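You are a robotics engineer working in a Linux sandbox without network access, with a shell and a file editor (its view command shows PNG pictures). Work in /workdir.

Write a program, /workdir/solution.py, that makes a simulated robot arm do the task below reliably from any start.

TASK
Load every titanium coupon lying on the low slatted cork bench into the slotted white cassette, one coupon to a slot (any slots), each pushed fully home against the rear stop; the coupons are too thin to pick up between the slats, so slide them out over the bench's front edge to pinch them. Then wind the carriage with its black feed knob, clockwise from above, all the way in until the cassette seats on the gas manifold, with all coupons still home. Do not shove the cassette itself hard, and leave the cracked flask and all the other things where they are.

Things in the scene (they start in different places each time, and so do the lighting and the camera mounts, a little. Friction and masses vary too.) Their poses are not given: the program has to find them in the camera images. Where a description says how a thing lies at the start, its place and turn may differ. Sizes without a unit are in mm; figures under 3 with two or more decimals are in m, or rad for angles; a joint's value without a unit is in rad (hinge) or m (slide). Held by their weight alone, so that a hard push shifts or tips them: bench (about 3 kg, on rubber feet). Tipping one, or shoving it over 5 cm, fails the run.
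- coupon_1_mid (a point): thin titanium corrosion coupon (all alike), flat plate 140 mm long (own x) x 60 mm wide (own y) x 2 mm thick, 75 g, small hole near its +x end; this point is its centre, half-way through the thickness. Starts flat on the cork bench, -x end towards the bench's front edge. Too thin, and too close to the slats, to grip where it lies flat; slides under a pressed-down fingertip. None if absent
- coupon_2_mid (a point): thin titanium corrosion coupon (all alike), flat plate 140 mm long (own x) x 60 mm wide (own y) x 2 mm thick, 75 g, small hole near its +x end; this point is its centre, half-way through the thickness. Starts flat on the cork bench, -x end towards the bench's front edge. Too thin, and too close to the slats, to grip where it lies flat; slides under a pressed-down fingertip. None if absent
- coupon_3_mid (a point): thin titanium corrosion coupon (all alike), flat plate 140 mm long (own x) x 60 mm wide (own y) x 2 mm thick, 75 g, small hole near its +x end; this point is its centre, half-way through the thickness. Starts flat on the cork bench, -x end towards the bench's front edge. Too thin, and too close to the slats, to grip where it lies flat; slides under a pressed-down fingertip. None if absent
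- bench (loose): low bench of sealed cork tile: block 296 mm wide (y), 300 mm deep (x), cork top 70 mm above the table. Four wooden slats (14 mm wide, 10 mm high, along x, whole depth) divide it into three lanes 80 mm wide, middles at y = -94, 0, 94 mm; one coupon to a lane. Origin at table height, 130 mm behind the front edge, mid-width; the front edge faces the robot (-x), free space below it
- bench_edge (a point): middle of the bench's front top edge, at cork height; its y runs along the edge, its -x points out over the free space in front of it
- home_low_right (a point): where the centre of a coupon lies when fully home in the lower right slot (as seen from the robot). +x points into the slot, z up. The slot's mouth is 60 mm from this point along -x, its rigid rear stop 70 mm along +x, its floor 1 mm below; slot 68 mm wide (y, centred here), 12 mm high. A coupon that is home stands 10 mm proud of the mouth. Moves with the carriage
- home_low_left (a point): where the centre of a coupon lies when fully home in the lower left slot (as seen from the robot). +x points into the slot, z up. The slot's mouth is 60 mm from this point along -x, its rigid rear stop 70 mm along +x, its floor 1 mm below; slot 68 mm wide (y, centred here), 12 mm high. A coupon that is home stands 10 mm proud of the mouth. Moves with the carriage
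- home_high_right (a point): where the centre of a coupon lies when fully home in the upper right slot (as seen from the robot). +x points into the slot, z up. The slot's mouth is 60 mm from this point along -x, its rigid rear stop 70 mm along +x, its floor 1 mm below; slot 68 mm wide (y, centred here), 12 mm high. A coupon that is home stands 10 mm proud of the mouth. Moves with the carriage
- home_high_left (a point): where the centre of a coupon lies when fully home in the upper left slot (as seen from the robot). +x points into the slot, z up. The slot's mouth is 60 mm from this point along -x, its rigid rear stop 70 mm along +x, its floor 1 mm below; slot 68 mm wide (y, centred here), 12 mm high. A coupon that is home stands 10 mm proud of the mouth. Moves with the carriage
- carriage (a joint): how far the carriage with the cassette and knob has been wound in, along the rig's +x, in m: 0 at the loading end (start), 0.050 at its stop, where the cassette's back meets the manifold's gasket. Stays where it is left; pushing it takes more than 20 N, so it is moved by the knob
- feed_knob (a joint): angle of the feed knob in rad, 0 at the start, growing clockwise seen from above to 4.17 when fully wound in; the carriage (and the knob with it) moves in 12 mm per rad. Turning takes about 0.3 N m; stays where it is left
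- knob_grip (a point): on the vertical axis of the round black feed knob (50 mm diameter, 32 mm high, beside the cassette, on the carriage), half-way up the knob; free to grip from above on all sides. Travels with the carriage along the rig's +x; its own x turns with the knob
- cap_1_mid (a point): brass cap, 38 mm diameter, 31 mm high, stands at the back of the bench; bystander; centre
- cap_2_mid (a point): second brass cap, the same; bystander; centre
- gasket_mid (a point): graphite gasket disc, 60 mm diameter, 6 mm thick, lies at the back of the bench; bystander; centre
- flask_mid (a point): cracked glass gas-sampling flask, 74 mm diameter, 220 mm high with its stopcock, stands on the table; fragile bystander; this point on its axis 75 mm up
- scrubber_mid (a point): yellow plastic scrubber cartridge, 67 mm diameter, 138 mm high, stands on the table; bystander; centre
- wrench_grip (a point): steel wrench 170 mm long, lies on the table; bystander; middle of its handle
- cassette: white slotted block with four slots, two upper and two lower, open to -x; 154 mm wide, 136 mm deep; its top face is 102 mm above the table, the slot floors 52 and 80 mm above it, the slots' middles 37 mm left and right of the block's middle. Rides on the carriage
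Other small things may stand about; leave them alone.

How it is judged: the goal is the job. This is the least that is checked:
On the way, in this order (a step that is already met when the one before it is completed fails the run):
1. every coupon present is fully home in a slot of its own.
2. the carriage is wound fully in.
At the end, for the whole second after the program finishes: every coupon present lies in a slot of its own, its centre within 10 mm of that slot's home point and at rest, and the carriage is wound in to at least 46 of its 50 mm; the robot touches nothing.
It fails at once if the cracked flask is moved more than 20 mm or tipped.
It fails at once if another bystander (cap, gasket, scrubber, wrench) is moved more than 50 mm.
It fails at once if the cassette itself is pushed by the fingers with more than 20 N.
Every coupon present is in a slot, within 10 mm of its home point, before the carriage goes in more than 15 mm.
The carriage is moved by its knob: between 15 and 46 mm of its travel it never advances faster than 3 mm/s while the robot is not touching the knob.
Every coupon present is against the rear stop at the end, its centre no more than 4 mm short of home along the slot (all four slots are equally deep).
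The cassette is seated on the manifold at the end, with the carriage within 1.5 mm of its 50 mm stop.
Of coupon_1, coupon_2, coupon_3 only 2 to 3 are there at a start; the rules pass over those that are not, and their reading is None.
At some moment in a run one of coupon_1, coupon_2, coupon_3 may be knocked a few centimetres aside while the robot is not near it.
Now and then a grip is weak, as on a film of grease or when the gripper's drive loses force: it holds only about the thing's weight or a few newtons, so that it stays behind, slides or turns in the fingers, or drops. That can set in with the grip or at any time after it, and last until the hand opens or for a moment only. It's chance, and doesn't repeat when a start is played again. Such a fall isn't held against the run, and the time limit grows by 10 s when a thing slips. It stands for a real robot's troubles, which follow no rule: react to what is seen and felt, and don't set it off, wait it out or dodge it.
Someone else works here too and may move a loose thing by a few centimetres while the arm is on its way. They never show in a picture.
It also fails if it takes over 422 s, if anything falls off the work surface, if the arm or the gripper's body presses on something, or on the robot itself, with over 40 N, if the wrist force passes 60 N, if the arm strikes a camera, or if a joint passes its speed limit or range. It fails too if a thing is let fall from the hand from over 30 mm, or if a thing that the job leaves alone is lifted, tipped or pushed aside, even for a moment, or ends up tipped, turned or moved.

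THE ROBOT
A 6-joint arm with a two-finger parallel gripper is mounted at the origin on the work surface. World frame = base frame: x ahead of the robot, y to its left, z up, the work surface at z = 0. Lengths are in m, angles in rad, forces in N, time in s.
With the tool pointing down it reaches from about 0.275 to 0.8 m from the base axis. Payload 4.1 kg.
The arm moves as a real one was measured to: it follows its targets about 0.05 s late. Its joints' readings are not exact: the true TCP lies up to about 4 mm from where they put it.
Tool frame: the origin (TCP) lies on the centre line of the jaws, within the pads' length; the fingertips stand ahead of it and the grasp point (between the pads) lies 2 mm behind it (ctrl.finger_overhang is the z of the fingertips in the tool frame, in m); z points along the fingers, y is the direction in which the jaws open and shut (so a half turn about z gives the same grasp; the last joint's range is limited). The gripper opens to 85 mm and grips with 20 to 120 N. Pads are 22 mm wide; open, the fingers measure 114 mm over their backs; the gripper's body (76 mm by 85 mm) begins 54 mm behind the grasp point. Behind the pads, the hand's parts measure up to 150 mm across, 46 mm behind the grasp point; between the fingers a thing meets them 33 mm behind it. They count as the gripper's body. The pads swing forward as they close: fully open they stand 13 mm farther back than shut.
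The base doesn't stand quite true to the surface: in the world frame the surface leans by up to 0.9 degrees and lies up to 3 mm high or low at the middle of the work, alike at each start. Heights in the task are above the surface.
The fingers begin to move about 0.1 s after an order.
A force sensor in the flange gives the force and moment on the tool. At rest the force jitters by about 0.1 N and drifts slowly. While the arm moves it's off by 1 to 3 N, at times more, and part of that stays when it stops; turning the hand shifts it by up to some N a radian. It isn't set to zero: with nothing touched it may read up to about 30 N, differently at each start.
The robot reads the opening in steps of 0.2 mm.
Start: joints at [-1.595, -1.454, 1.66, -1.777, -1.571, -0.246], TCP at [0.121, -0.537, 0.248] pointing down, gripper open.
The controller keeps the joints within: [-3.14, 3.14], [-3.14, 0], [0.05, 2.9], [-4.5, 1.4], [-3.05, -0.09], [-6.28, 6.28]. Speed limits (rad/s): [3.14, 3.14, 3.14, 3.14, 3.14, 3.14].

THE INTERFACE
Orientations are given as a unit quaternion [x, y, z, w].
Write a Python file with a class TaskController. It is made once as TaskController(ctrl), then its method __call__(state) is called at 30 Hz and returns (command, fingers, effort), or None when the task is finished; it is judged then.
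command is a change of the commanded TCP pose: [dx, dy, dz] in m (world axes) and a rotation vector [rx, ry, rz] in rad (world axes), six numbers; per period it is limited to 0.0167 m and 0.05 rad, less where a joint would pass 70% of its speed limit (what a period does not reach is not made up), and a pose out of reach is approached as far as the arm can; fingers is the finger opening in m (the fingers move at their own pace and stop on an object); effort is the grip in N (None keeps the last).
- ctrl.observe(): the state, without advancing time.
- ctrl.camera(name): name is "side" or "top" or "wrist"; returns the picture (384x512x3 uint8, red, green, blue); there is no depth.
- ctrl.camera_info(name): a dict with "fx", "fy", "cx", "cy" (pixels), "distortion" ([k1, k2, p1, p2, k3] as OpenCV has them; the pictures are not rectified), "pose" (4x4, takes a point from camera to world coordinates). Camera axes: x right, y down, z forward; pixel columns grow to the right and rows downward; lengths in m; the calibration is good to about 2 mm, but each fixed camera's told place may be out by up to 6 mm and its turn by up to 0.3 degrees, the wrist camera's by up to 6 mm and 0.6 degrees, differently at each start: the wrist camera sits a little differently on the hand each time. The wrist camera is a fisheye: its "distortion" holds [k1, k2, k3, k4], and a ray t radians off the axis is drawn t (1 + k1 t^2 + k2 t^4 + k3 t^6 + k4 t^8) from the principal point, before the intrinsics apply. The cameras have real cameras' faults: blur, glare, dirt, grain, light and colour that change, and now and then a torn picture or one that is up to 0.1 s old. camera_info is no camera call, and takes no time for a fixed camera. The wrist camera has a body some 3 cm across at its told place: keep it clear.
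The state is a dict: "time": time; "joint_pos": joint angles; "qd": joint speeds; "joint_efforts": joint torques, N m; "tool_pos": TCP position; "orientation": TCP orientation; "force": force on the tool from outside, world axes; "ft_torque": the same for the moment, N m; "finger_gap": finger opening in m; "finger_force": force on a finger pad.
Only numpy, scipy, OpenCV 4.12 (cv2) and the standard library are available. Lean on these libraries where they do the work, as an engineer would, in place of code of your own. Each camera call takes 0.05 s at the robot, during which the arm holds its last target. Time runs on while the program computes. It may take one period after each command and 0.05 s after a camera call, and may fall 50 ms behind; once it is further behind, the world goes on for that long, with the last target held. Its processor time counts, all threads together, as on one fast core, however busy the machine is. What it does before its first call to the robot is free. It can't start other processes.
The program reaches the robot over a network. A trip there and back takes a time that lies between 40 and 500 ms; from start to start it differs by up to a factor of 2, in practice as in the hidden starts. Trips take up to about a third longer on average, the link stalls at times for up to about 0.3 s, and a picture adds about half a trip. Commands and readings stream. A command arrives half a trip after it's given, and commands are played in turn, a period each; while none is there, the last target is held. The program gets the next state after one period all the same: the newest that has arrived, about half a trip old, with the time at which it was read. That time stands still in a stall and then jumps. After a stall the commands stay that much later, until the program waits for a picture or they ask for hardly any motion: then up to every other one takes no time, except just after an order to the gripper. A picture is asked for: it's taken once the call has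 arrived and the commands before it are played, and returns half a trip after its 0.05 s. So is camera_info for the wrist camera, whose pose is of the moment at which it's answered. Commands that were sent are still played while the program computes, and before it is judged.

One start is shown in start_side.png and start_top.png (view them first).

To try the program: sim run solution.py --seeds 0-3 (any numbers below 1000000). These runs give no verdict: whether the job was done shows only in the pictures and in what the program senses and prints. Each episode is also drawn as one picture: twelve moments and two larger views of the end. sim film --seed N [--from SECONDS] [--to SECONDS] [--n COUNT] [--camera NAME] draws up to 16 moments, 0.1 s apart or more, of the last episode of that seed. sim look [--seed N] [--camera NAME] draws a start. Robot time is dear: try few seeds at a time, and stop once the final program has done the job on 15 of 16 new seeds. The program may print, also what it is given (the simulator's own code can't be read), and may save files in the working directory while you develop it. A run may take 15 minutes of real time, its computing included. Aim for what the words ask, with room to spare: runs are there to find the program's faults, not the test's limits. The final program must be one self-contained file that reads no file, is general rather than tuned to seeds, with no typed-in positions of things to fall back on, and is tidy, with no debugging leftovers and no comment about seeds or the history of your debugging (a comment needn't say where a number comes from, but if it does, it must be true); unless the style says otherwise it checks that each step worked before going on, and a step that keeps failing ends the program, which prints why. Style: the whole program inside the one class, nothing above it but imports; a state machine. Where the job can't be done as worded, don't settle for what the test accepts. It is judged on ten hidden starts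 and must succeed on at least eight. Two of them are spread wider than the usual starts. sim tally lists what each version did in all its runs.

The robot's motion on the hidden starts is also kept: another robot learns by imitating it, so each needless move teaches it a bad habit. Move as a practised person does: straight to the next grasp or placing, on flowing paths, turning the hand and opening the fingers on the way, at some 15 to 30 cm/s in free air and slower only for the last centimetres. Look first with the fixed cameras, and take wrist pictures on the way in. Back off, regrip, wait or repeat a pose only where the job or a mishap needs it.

View /workdir/start_side.png

View /workdir/start_top.png

```bash
cd /workdir; ls -la; sim --help; sim run --help; sim look --help; sim film --help; nproc; python3 -c "import cv2, scipy, numpy; print(cv2.__version__, scipy.__version__, numpy.__version__)"; pip list 2>/dev/null
```

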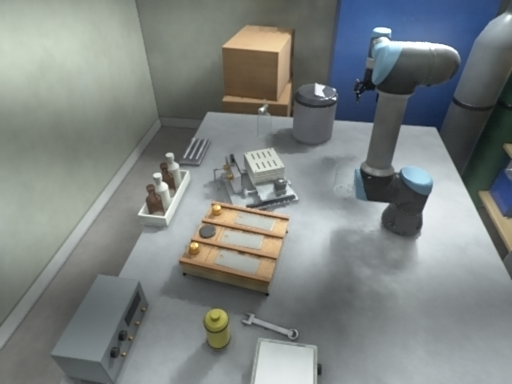

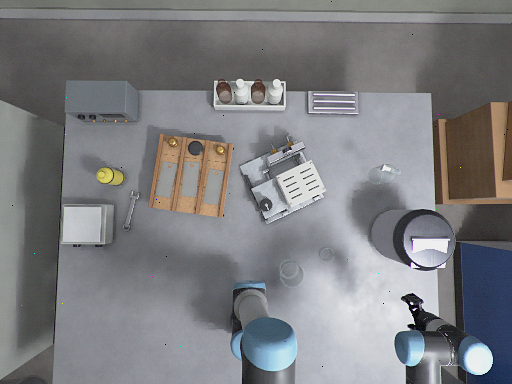

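```text
total 528
drwxr-xr-x  3 agent agent   4096 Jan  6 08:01 .
drwxr-xr-x 23 root  root    4096 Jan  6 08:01 ..
drwxr-xr-x  2 agent agent   4096 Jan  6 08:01 pics
-rw-r--r--  1 agent agent 212659 Jan  1  1970 start_side.png
-rw-r--r--  1 agent agent 314789 Jan  1  1970 start_top.png
usage: sim [-h] {run,look,film,tally} ...

positional arguments:
  {run,look,film,tally}

options:
  -h, --help            show this help message and exit
usage: sim run [-h] [--seeds SEEDS] [--film] program

positional arguments:
  program

options:
  -h, --help     show this help message and exit
  --seeds SEEDS
  --film
usage: sim look [-h] [--seed SEED] [--camera CAMERA]

options:
  -h, --help       show this help message and exit
  --seed SEED
  --camera CAMERA
usage: sim film [-h] [--seed SEED] [--from START] [--to STOP] [--n N]
                [--camera CAMERA]

options:
  -h, --help       show this help message and exit
  --seed SEED
  --from START
  --to STOP
  --n N
  --camera CAMERA
4
4.12.0 1.16.1 2.3.5
```

```bash
cd /workdir; for s in 0 1 2 3; do sim look --seed $s; done; sim look --seed 0 --camera wrist; ls pics; sim tally
```

```text
picture: /workdir/pics/look_1.png
picture: /workdir/pics/look_2.png
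picture: /workdir/pics/look_3.png
picture: /workdir/pics/look_4.png
picture: /workdir/pics/look_5.png
look_1.png
look_2.png
look_3.png
look_4.png
look_5.png
no runs yet
```

```bash
cd /workdir; python3 -c "
import cv2
for i in range(1,6): print(cv2.imread(f'pics/look_{i}.png').shape)
a=cv2.imread('start_top.png')[110:250,130:350];cv2.imwrite('z1.png',cv2.resize(a,None,fx=6,fy=6,interpolation=cv2.INTER_CUBIC))
a=cv2.imread('start_side.png')[130:310,160:320];cv2.imwrite('z2.png',cv2.resize(a,None,fx=6,fy=6,interpolation=cv2.INTER_CUBIC))
"
```

View /workdir/pics/look_1.png

View /workdir/z1.png

View /workdir/z2.png

View /workdir/pics/look_5.png

```text
(384, 512, 3)
(384, 512, 3)
(384, 512, 3)
(384, 512, 3)
(384, 512, 3)
```

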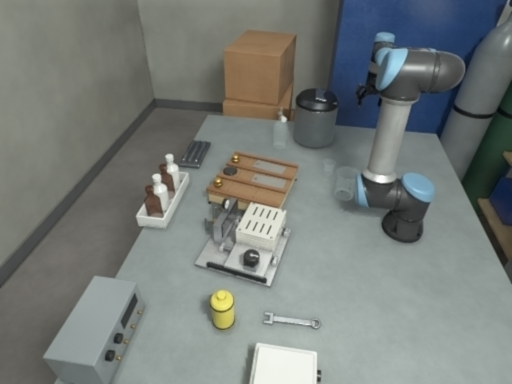

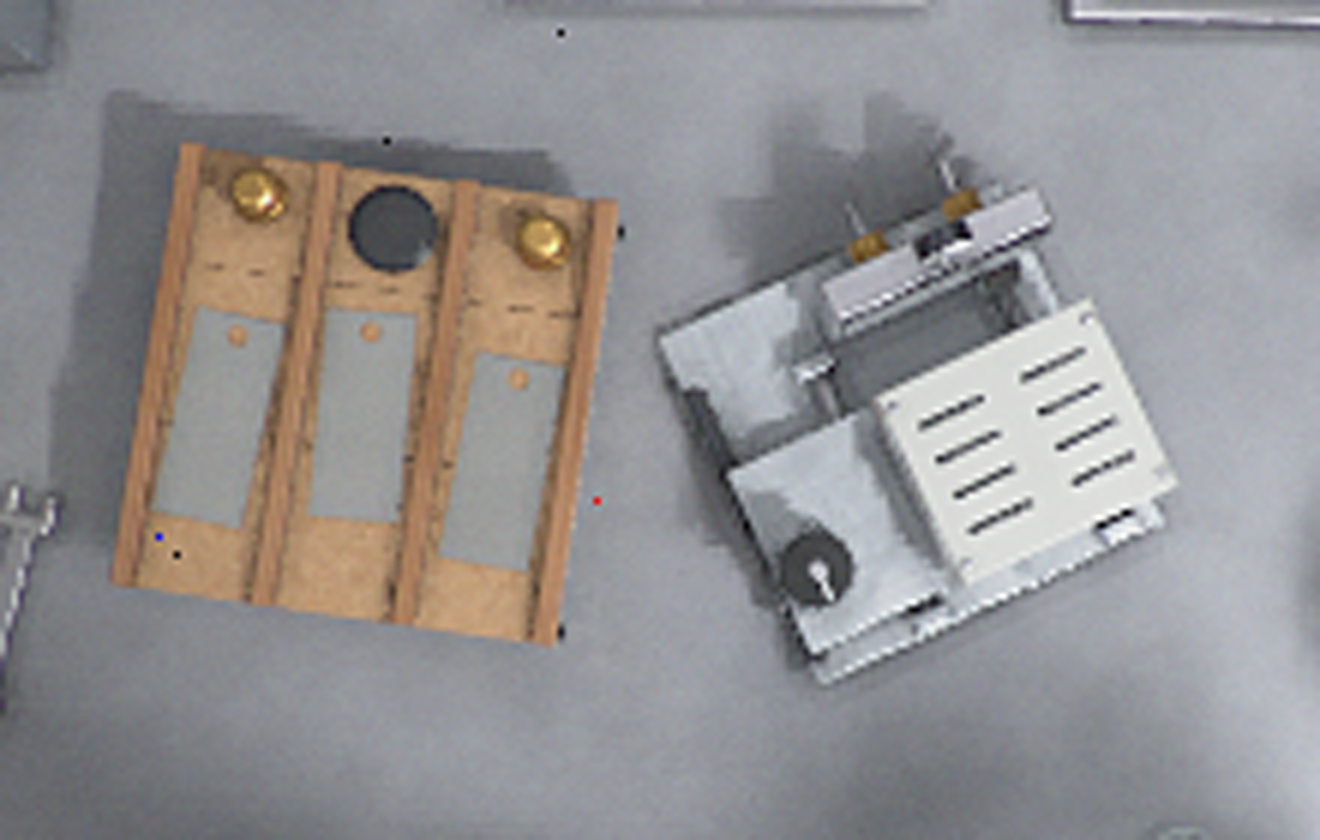

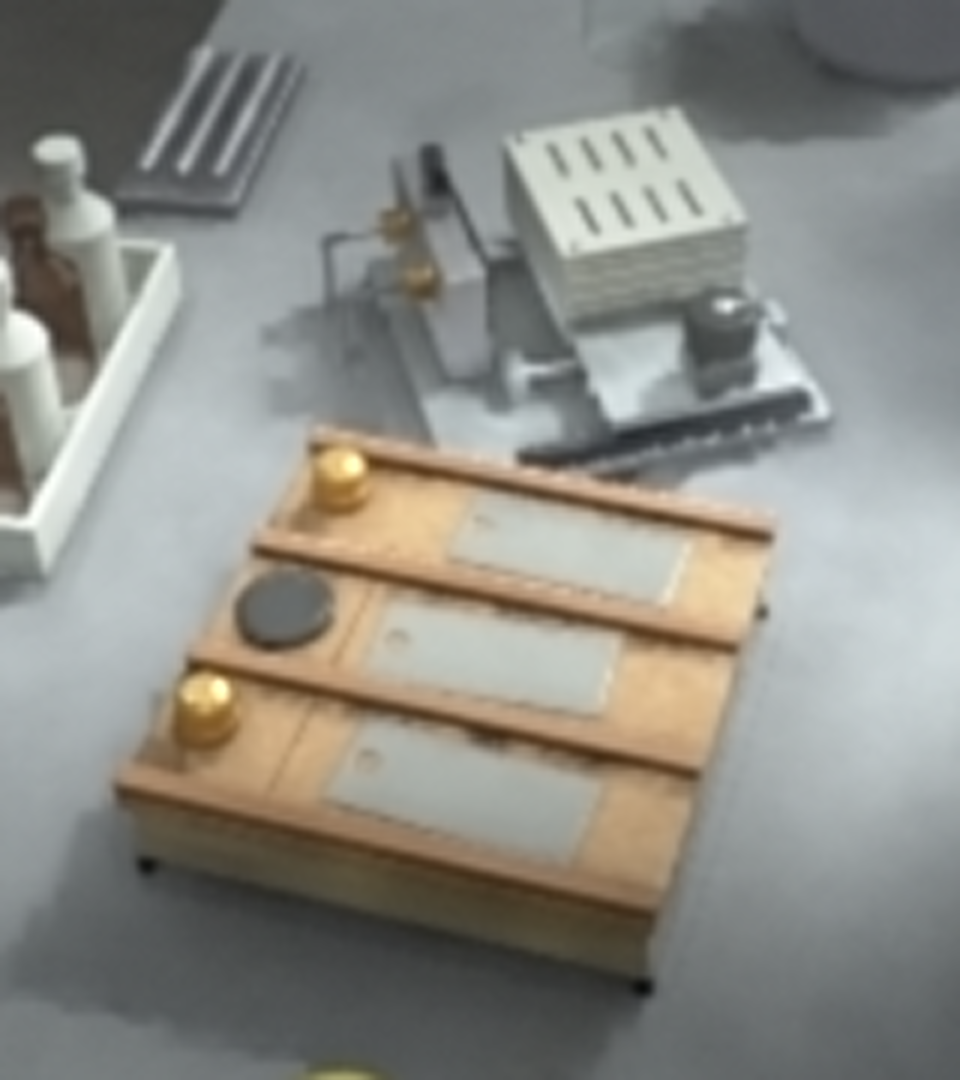

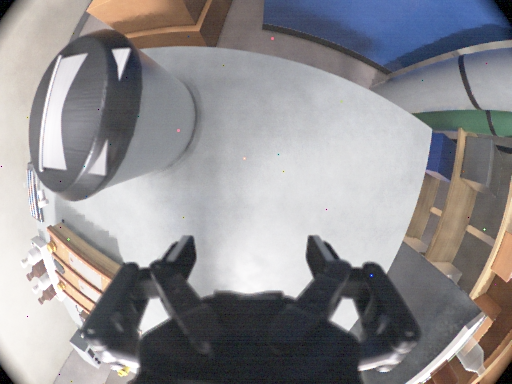

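```bash
cd /workdir; mkdir -p looks; time for s in $(seq 0 23); do for c in top side; do p=$(sim look --seed $s --camera $c | awk '{print $2}'); cp $p looks/${c}_$s.png; done; done
python3 -c "
import cv2,numpy as np
for k in range(2):
  ims=[cv2.resize(cv2.imread(f'looks/top_{s}.png')[70:330,60:450],None,fx=1.3,fy=1.3,interpolation=cv2.INTER_CUBIC) for s in range(12*k,12*k+12)]
  cv2.imwrite(f'm{k}.png',np.vstack([np.hstack(ims[i*3:i*3+3]) for i in range(4)]))
"
cat > p0.py <<'E'
import numpy as np, pickle
class TaskController:
    def __init__(s,ctrl):
        s.c=ctrl; np.set_printoptions(precision=4,suppress=True)
        print([a for a in dir(ctrl) if not a.startswith('_')], ctrl.finger_overhang)
    def __call__(s,st):
        print(st)
        for n in ['top','side','wrist']:
            print(n,s.c.camera_info(n)); print(s.c.observe()['time'])
        return None
E
sim run p0.py --seeds 0
```

View /workdir/m0.png

View /workdir/m1.png

```text
seed 0: ran (1.52 s)
  peaks (forces smoothed over 0.04 s; joint_speed as a share of its limit): {'wrist_N': 0.02, 'joint_speed': 0.0}
  printed:
    ['MotionError', 'camera', 'camera_info', 'finger_overhang', 'observe'] 0.017
    {'time': 0.0, 'joint_pos': array([-1.5951, -1.4535,  1.66  , -1.7773, -1.5708, -0.2461]), 'qd': array([ 0.0011, -0.0004, -0.0013, -0.0005, -0.0012, -0.0001]), 'joint_efforts': array([ -0.1034, -27.44  , -22.7068,  -2.566 ,  -0.0112,   0.0158]), 'tool_pos': array([ 0.121 , -0.5365,  0.2483]), 'orientation': array([ 0.781 , -0.6245, -0.    , -0.    ]), 'force': array([  8.6246,  16.2034, -27.1169]), 'ft_torque': array([ 0.5696, -0.0344,  0.1616]), 'finger_force': 0.0, 'finger_gap': 0.085344}
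    top {'fx': 292.944, 'fy': 292.98400000000004, 'cx': 257.092, 'cy': 187.996, 'distortion': array([-0.033 ,  0.0374,  0.0003, -0.0001, -0.013 ]), 'pose': array([[-0.0073, -0.9939,  0.1102,  0.4446],
           [-1.    ,  0.0076,  0.0024, -0.0338],
           [-0.0032, -0.1102, -0.9939,  1.2127],
           [ 0.    ,  0.    ,  0.    ,  1.    ]])}
    0.0
    side {'fx': 348.8213333333333, 'fy': 348.8213333333333, 'cx': 255.5, 'cy': 191.5, 'distortion': array([-0.05,  0.06,  0.  ,  0.  ,  0.  ]), 'pose': array([[-0.9881, -0.1079,  0.1099,  0.42  ],
           [-0.1534,  0.6283, -0.7627,  1.0162],
           [ 0.0132, -0.7705, -0.6373,  0.9487],
           [ 0.    ,  0.    ,  0.    ,  1.    ]])}
    0.0
    wrist {'fx': 197.3504, 'fy': 197.34400000000002, 'cx': 255.1832, 'cy': 199.40400000000002, 'distortion': array([-0.0226,  0.0027, -0.0017, -0.    ]), 'pose': array([[-0.9755, -0.2114, -0.0609,  0.13  ],
           [-0.22  ,  0.937 ,  0.2714, -0.6073],
           [-0.0004,  0.2782, -0.9605,  0.3756],
           [ 0.    ,  0.    ,  0.    ,  1.    ]])}
    0.1167
1 run

real	2m1.118s
user	0m2.142s
sys	0m0.698s
```

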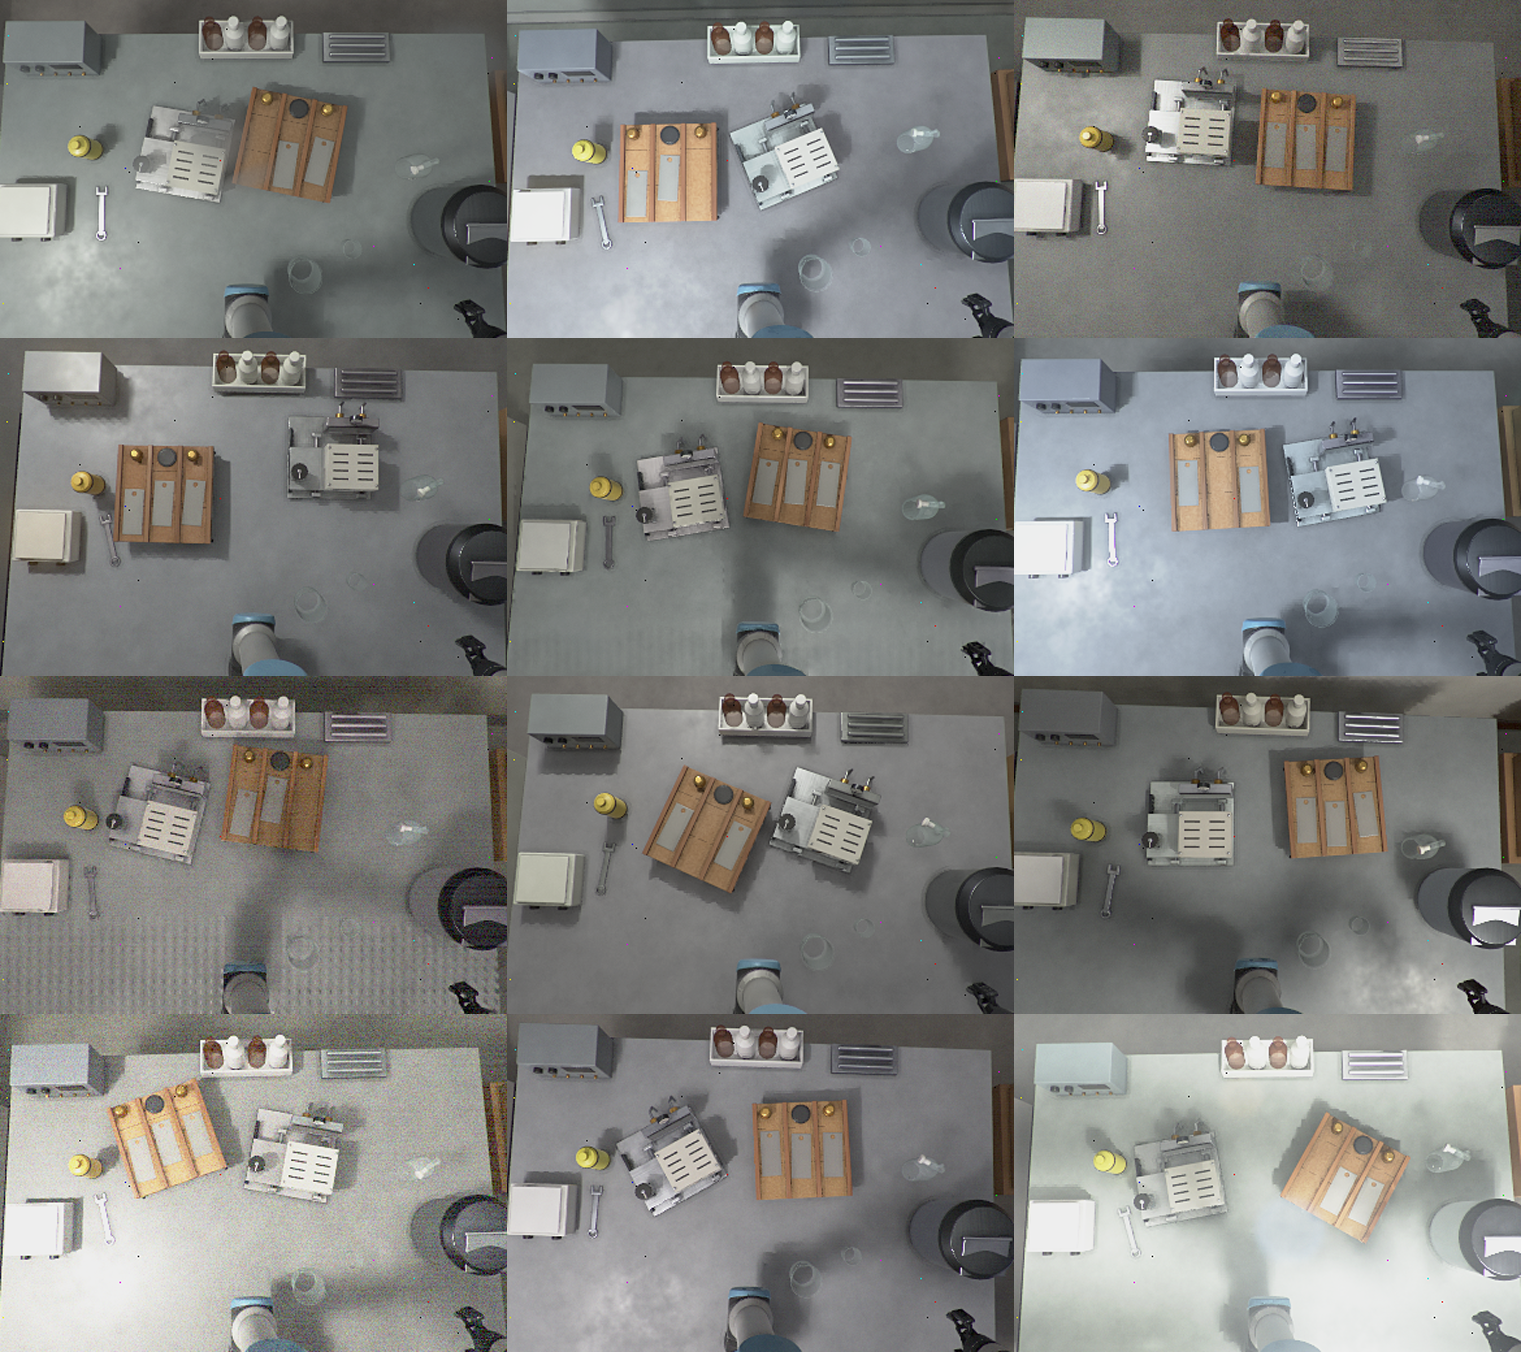

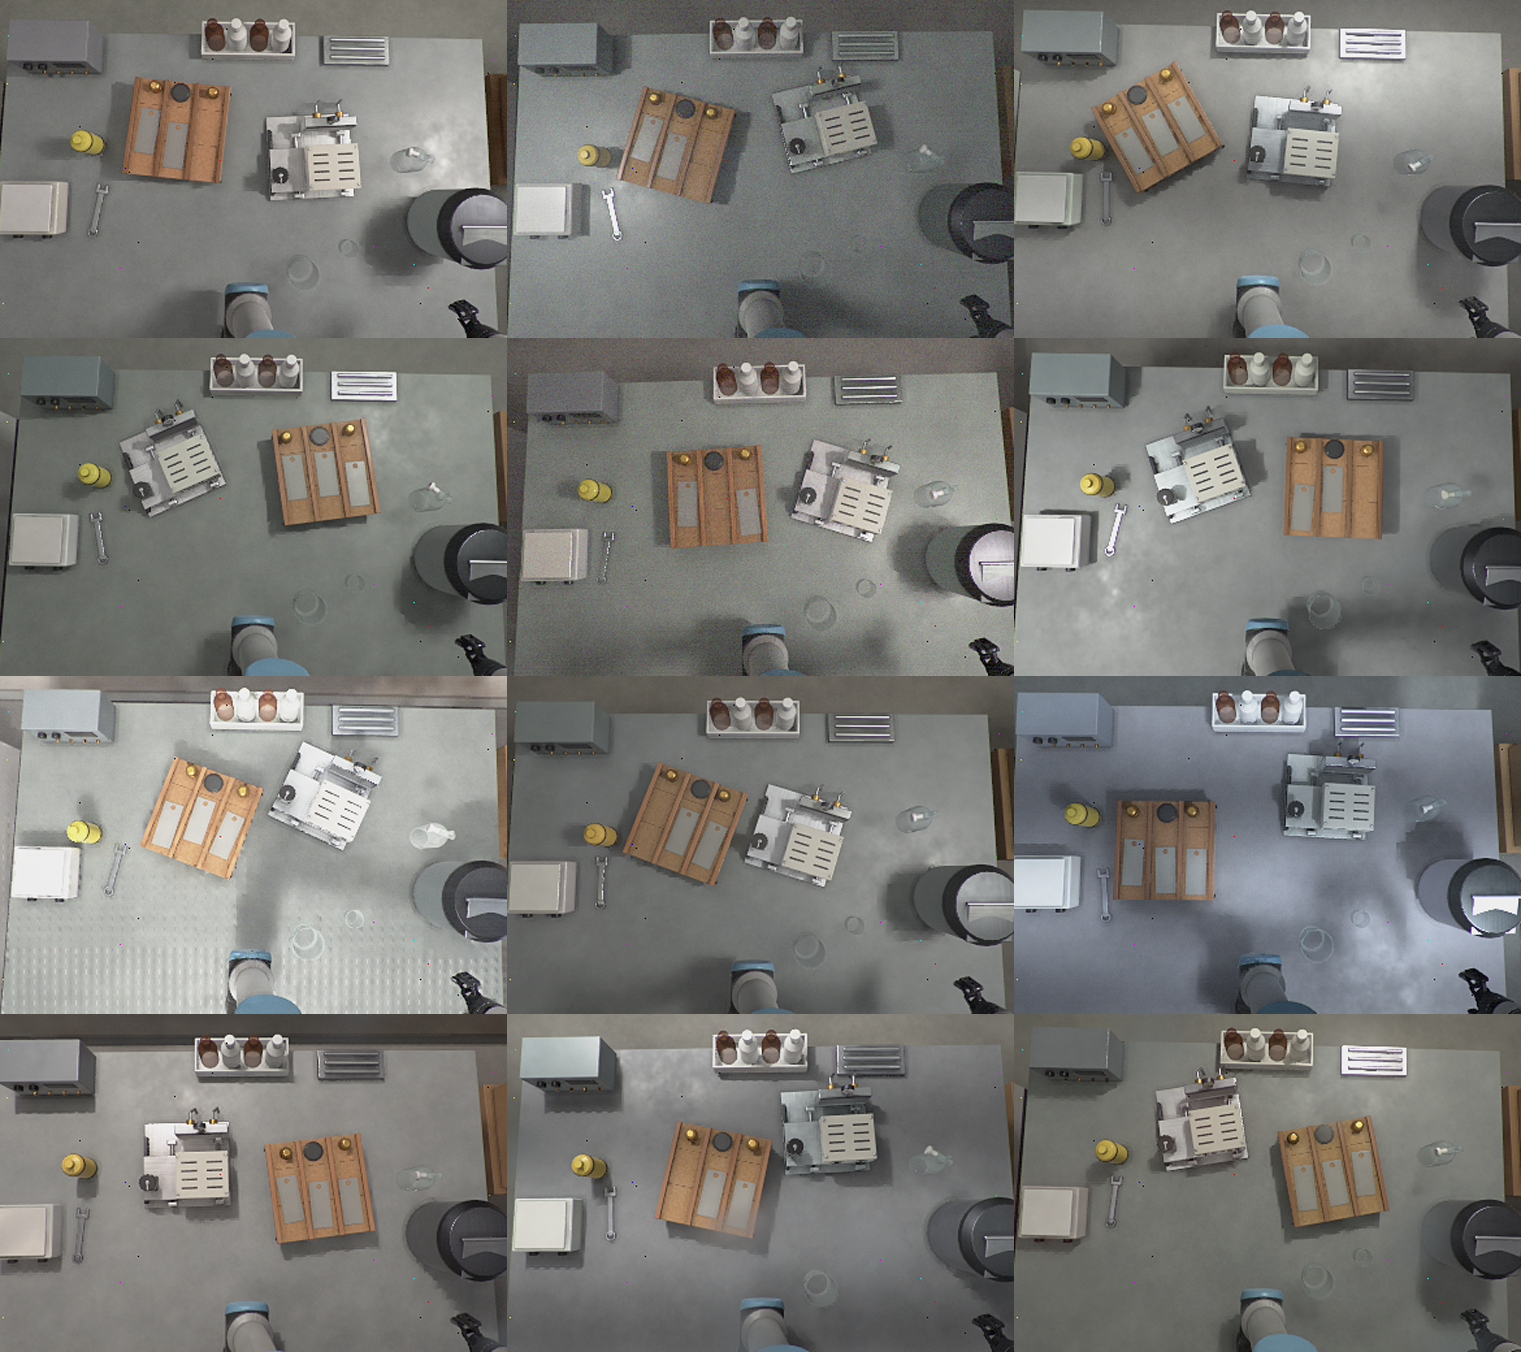

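```bash
cd /workdir; mkdir -p d; cat > hb.py <<'E'
import numpy as np, pickle, cv2
from scipy.spatial.transform import Rotation as Rot, Slerp
class Base:
    def __init__(s,ctrl):
        s.c=ctrl; np.set_printoptions(precision=4,suppress=True,linewidth=150)
        s.g=None; s.log=[]; s.pics=[]; s.f=0.085; s.e=40
    def __call__(s,st):
        s.st=st
        if s.g is None:
            s.p=st['tool_pos'].copy(); s.R=Rot.from_quat(st['orientation']); s.g=s.run()
        s.log.append(dict(st,cp=s.p.copy(),cq=s.R.as_quat()))
        try: p,R=next(s.g)
        except StopIteration:
            pickle.dump((s.log,s.pics),open(f'/workdir/d/{s.name}.pkl','wb')); return None
        c=np.r_[p-s.p,(R*s.R.inv()).as_rotvec()]; s.p=p;s.R=R
        return c,s.f,s.e
    def ori(s,yaw,tilt=0): return Rot.from_euler('ZYX',[yaw,-tilt,np.pi])
    def move(s,p,R=None,v=0.25):
        p=np.array(p,float);p0=s.p.copy();R0=s.R
        if R is None:R=R0
        rv=(R*R0.inv()).as_rotvec()
        T=max(np.linalg.norm(p-p0)/v*1.5,np.linalg.norm(rv)*1.5/1.2,0.3);n=int(T*30)+1
        for i in range(1,n+1):
            u=i/n;u=u*u*(3-2*u)
            yield p0+u*(p-p0),Rot.from_rotvec(u*rv)*R0
    def wait(s,t):
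        for i in range(int(t*30)): yield s.p,s.R
    def snap(s,n,tag=''):
        im=s.c.camera(n);info=s.c.camera_info(n);s.pics.append(dict(cam=n,im=im,info=info,st=s.c.observe(),cp=s.p.copy(),cq=s.R.as_quat(),tag=tag))
E
cat > geo.py <<'E'
import numpy as np, cv2
def K(i): return np.array([[i['fx'],0,i['cx']],[0,i['fy'],i['cy']],[0,0,1.]])
def proj(i,P):
    T=i['pose'];c=(P.reshape(-1,3)-T[:3,3])@T[:3,:3];d=i['distortion']
    if len(d)==4:
        r=np.hypot(c[:,0],c[:,1])+1e-12;t=np.arctan2(r,c[:,2]);t2=t*t
        q=c[:,:2]*(t*(1+t2*(d[0]+t2*(d[1]+t2*(d[2]+t2*d[3]))))/r)[:,None]
        return (q*[i['fx'],i['fy']]+[i['cx'],i['cy']]).reshape(P.shape[:-1]+(2,))
    return cv2.projectPoints(c,np.zeros(3),np.zeros(3),K(i),d)[0].reshape(P.shape[:-1]+(2,))
def ray(i,uv):
    uv=np.array(uv,float).reshape(-1,1,2);d=i['distortion']
    q=(cv2.fisheye.undistortPoints(uv,K(i),d) if len(d)==4 else cv2.undistortPoints(uv,K(i),d))[:,0]
    return np.c_[q,np.ones(len(q))]@i['pose'][:3,:3].T
def back(i,uv,z):
    r=ray(i,uv);o=i['pose'][:3,3];return o+r*((z-o[2])/r[:,2])[:,None]
TOP={'fx': 292.944, 'fy': 292.984, 'cx': 257.092, 'cy': 187.996, 'distortion': np.array([-0.033 ,  0.0374,  0.0003, -0.0001, -0.013 ]), 'pose': np.array([[-0.0073, -0.9939,  0.1102,  0.4446],[-1.,0.0076,0.0024,-0.0338],[-0.0032,-0.1102,-0.9939,1.2127],[0,0,0,1.]])}
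E
python3 -c "
from geo import *
im=cv2.imread('looks/top_0.png')
x,y=np.meshgrid(np.arange(0.9,0.1,-0.001),np.arange(0.7,-0.85,-0.001),indexing='ij')
m=proj(TOP,np.dstack([x,y,0*x+0.08])).astype('f4')
o=cv2.remap(im,m,None,cv2.INTER_CUBIC)
o[::100]=255;o[:,::100]=255
cv2.imwrite('z1.png',o)"
```

View /workdir/z1.png

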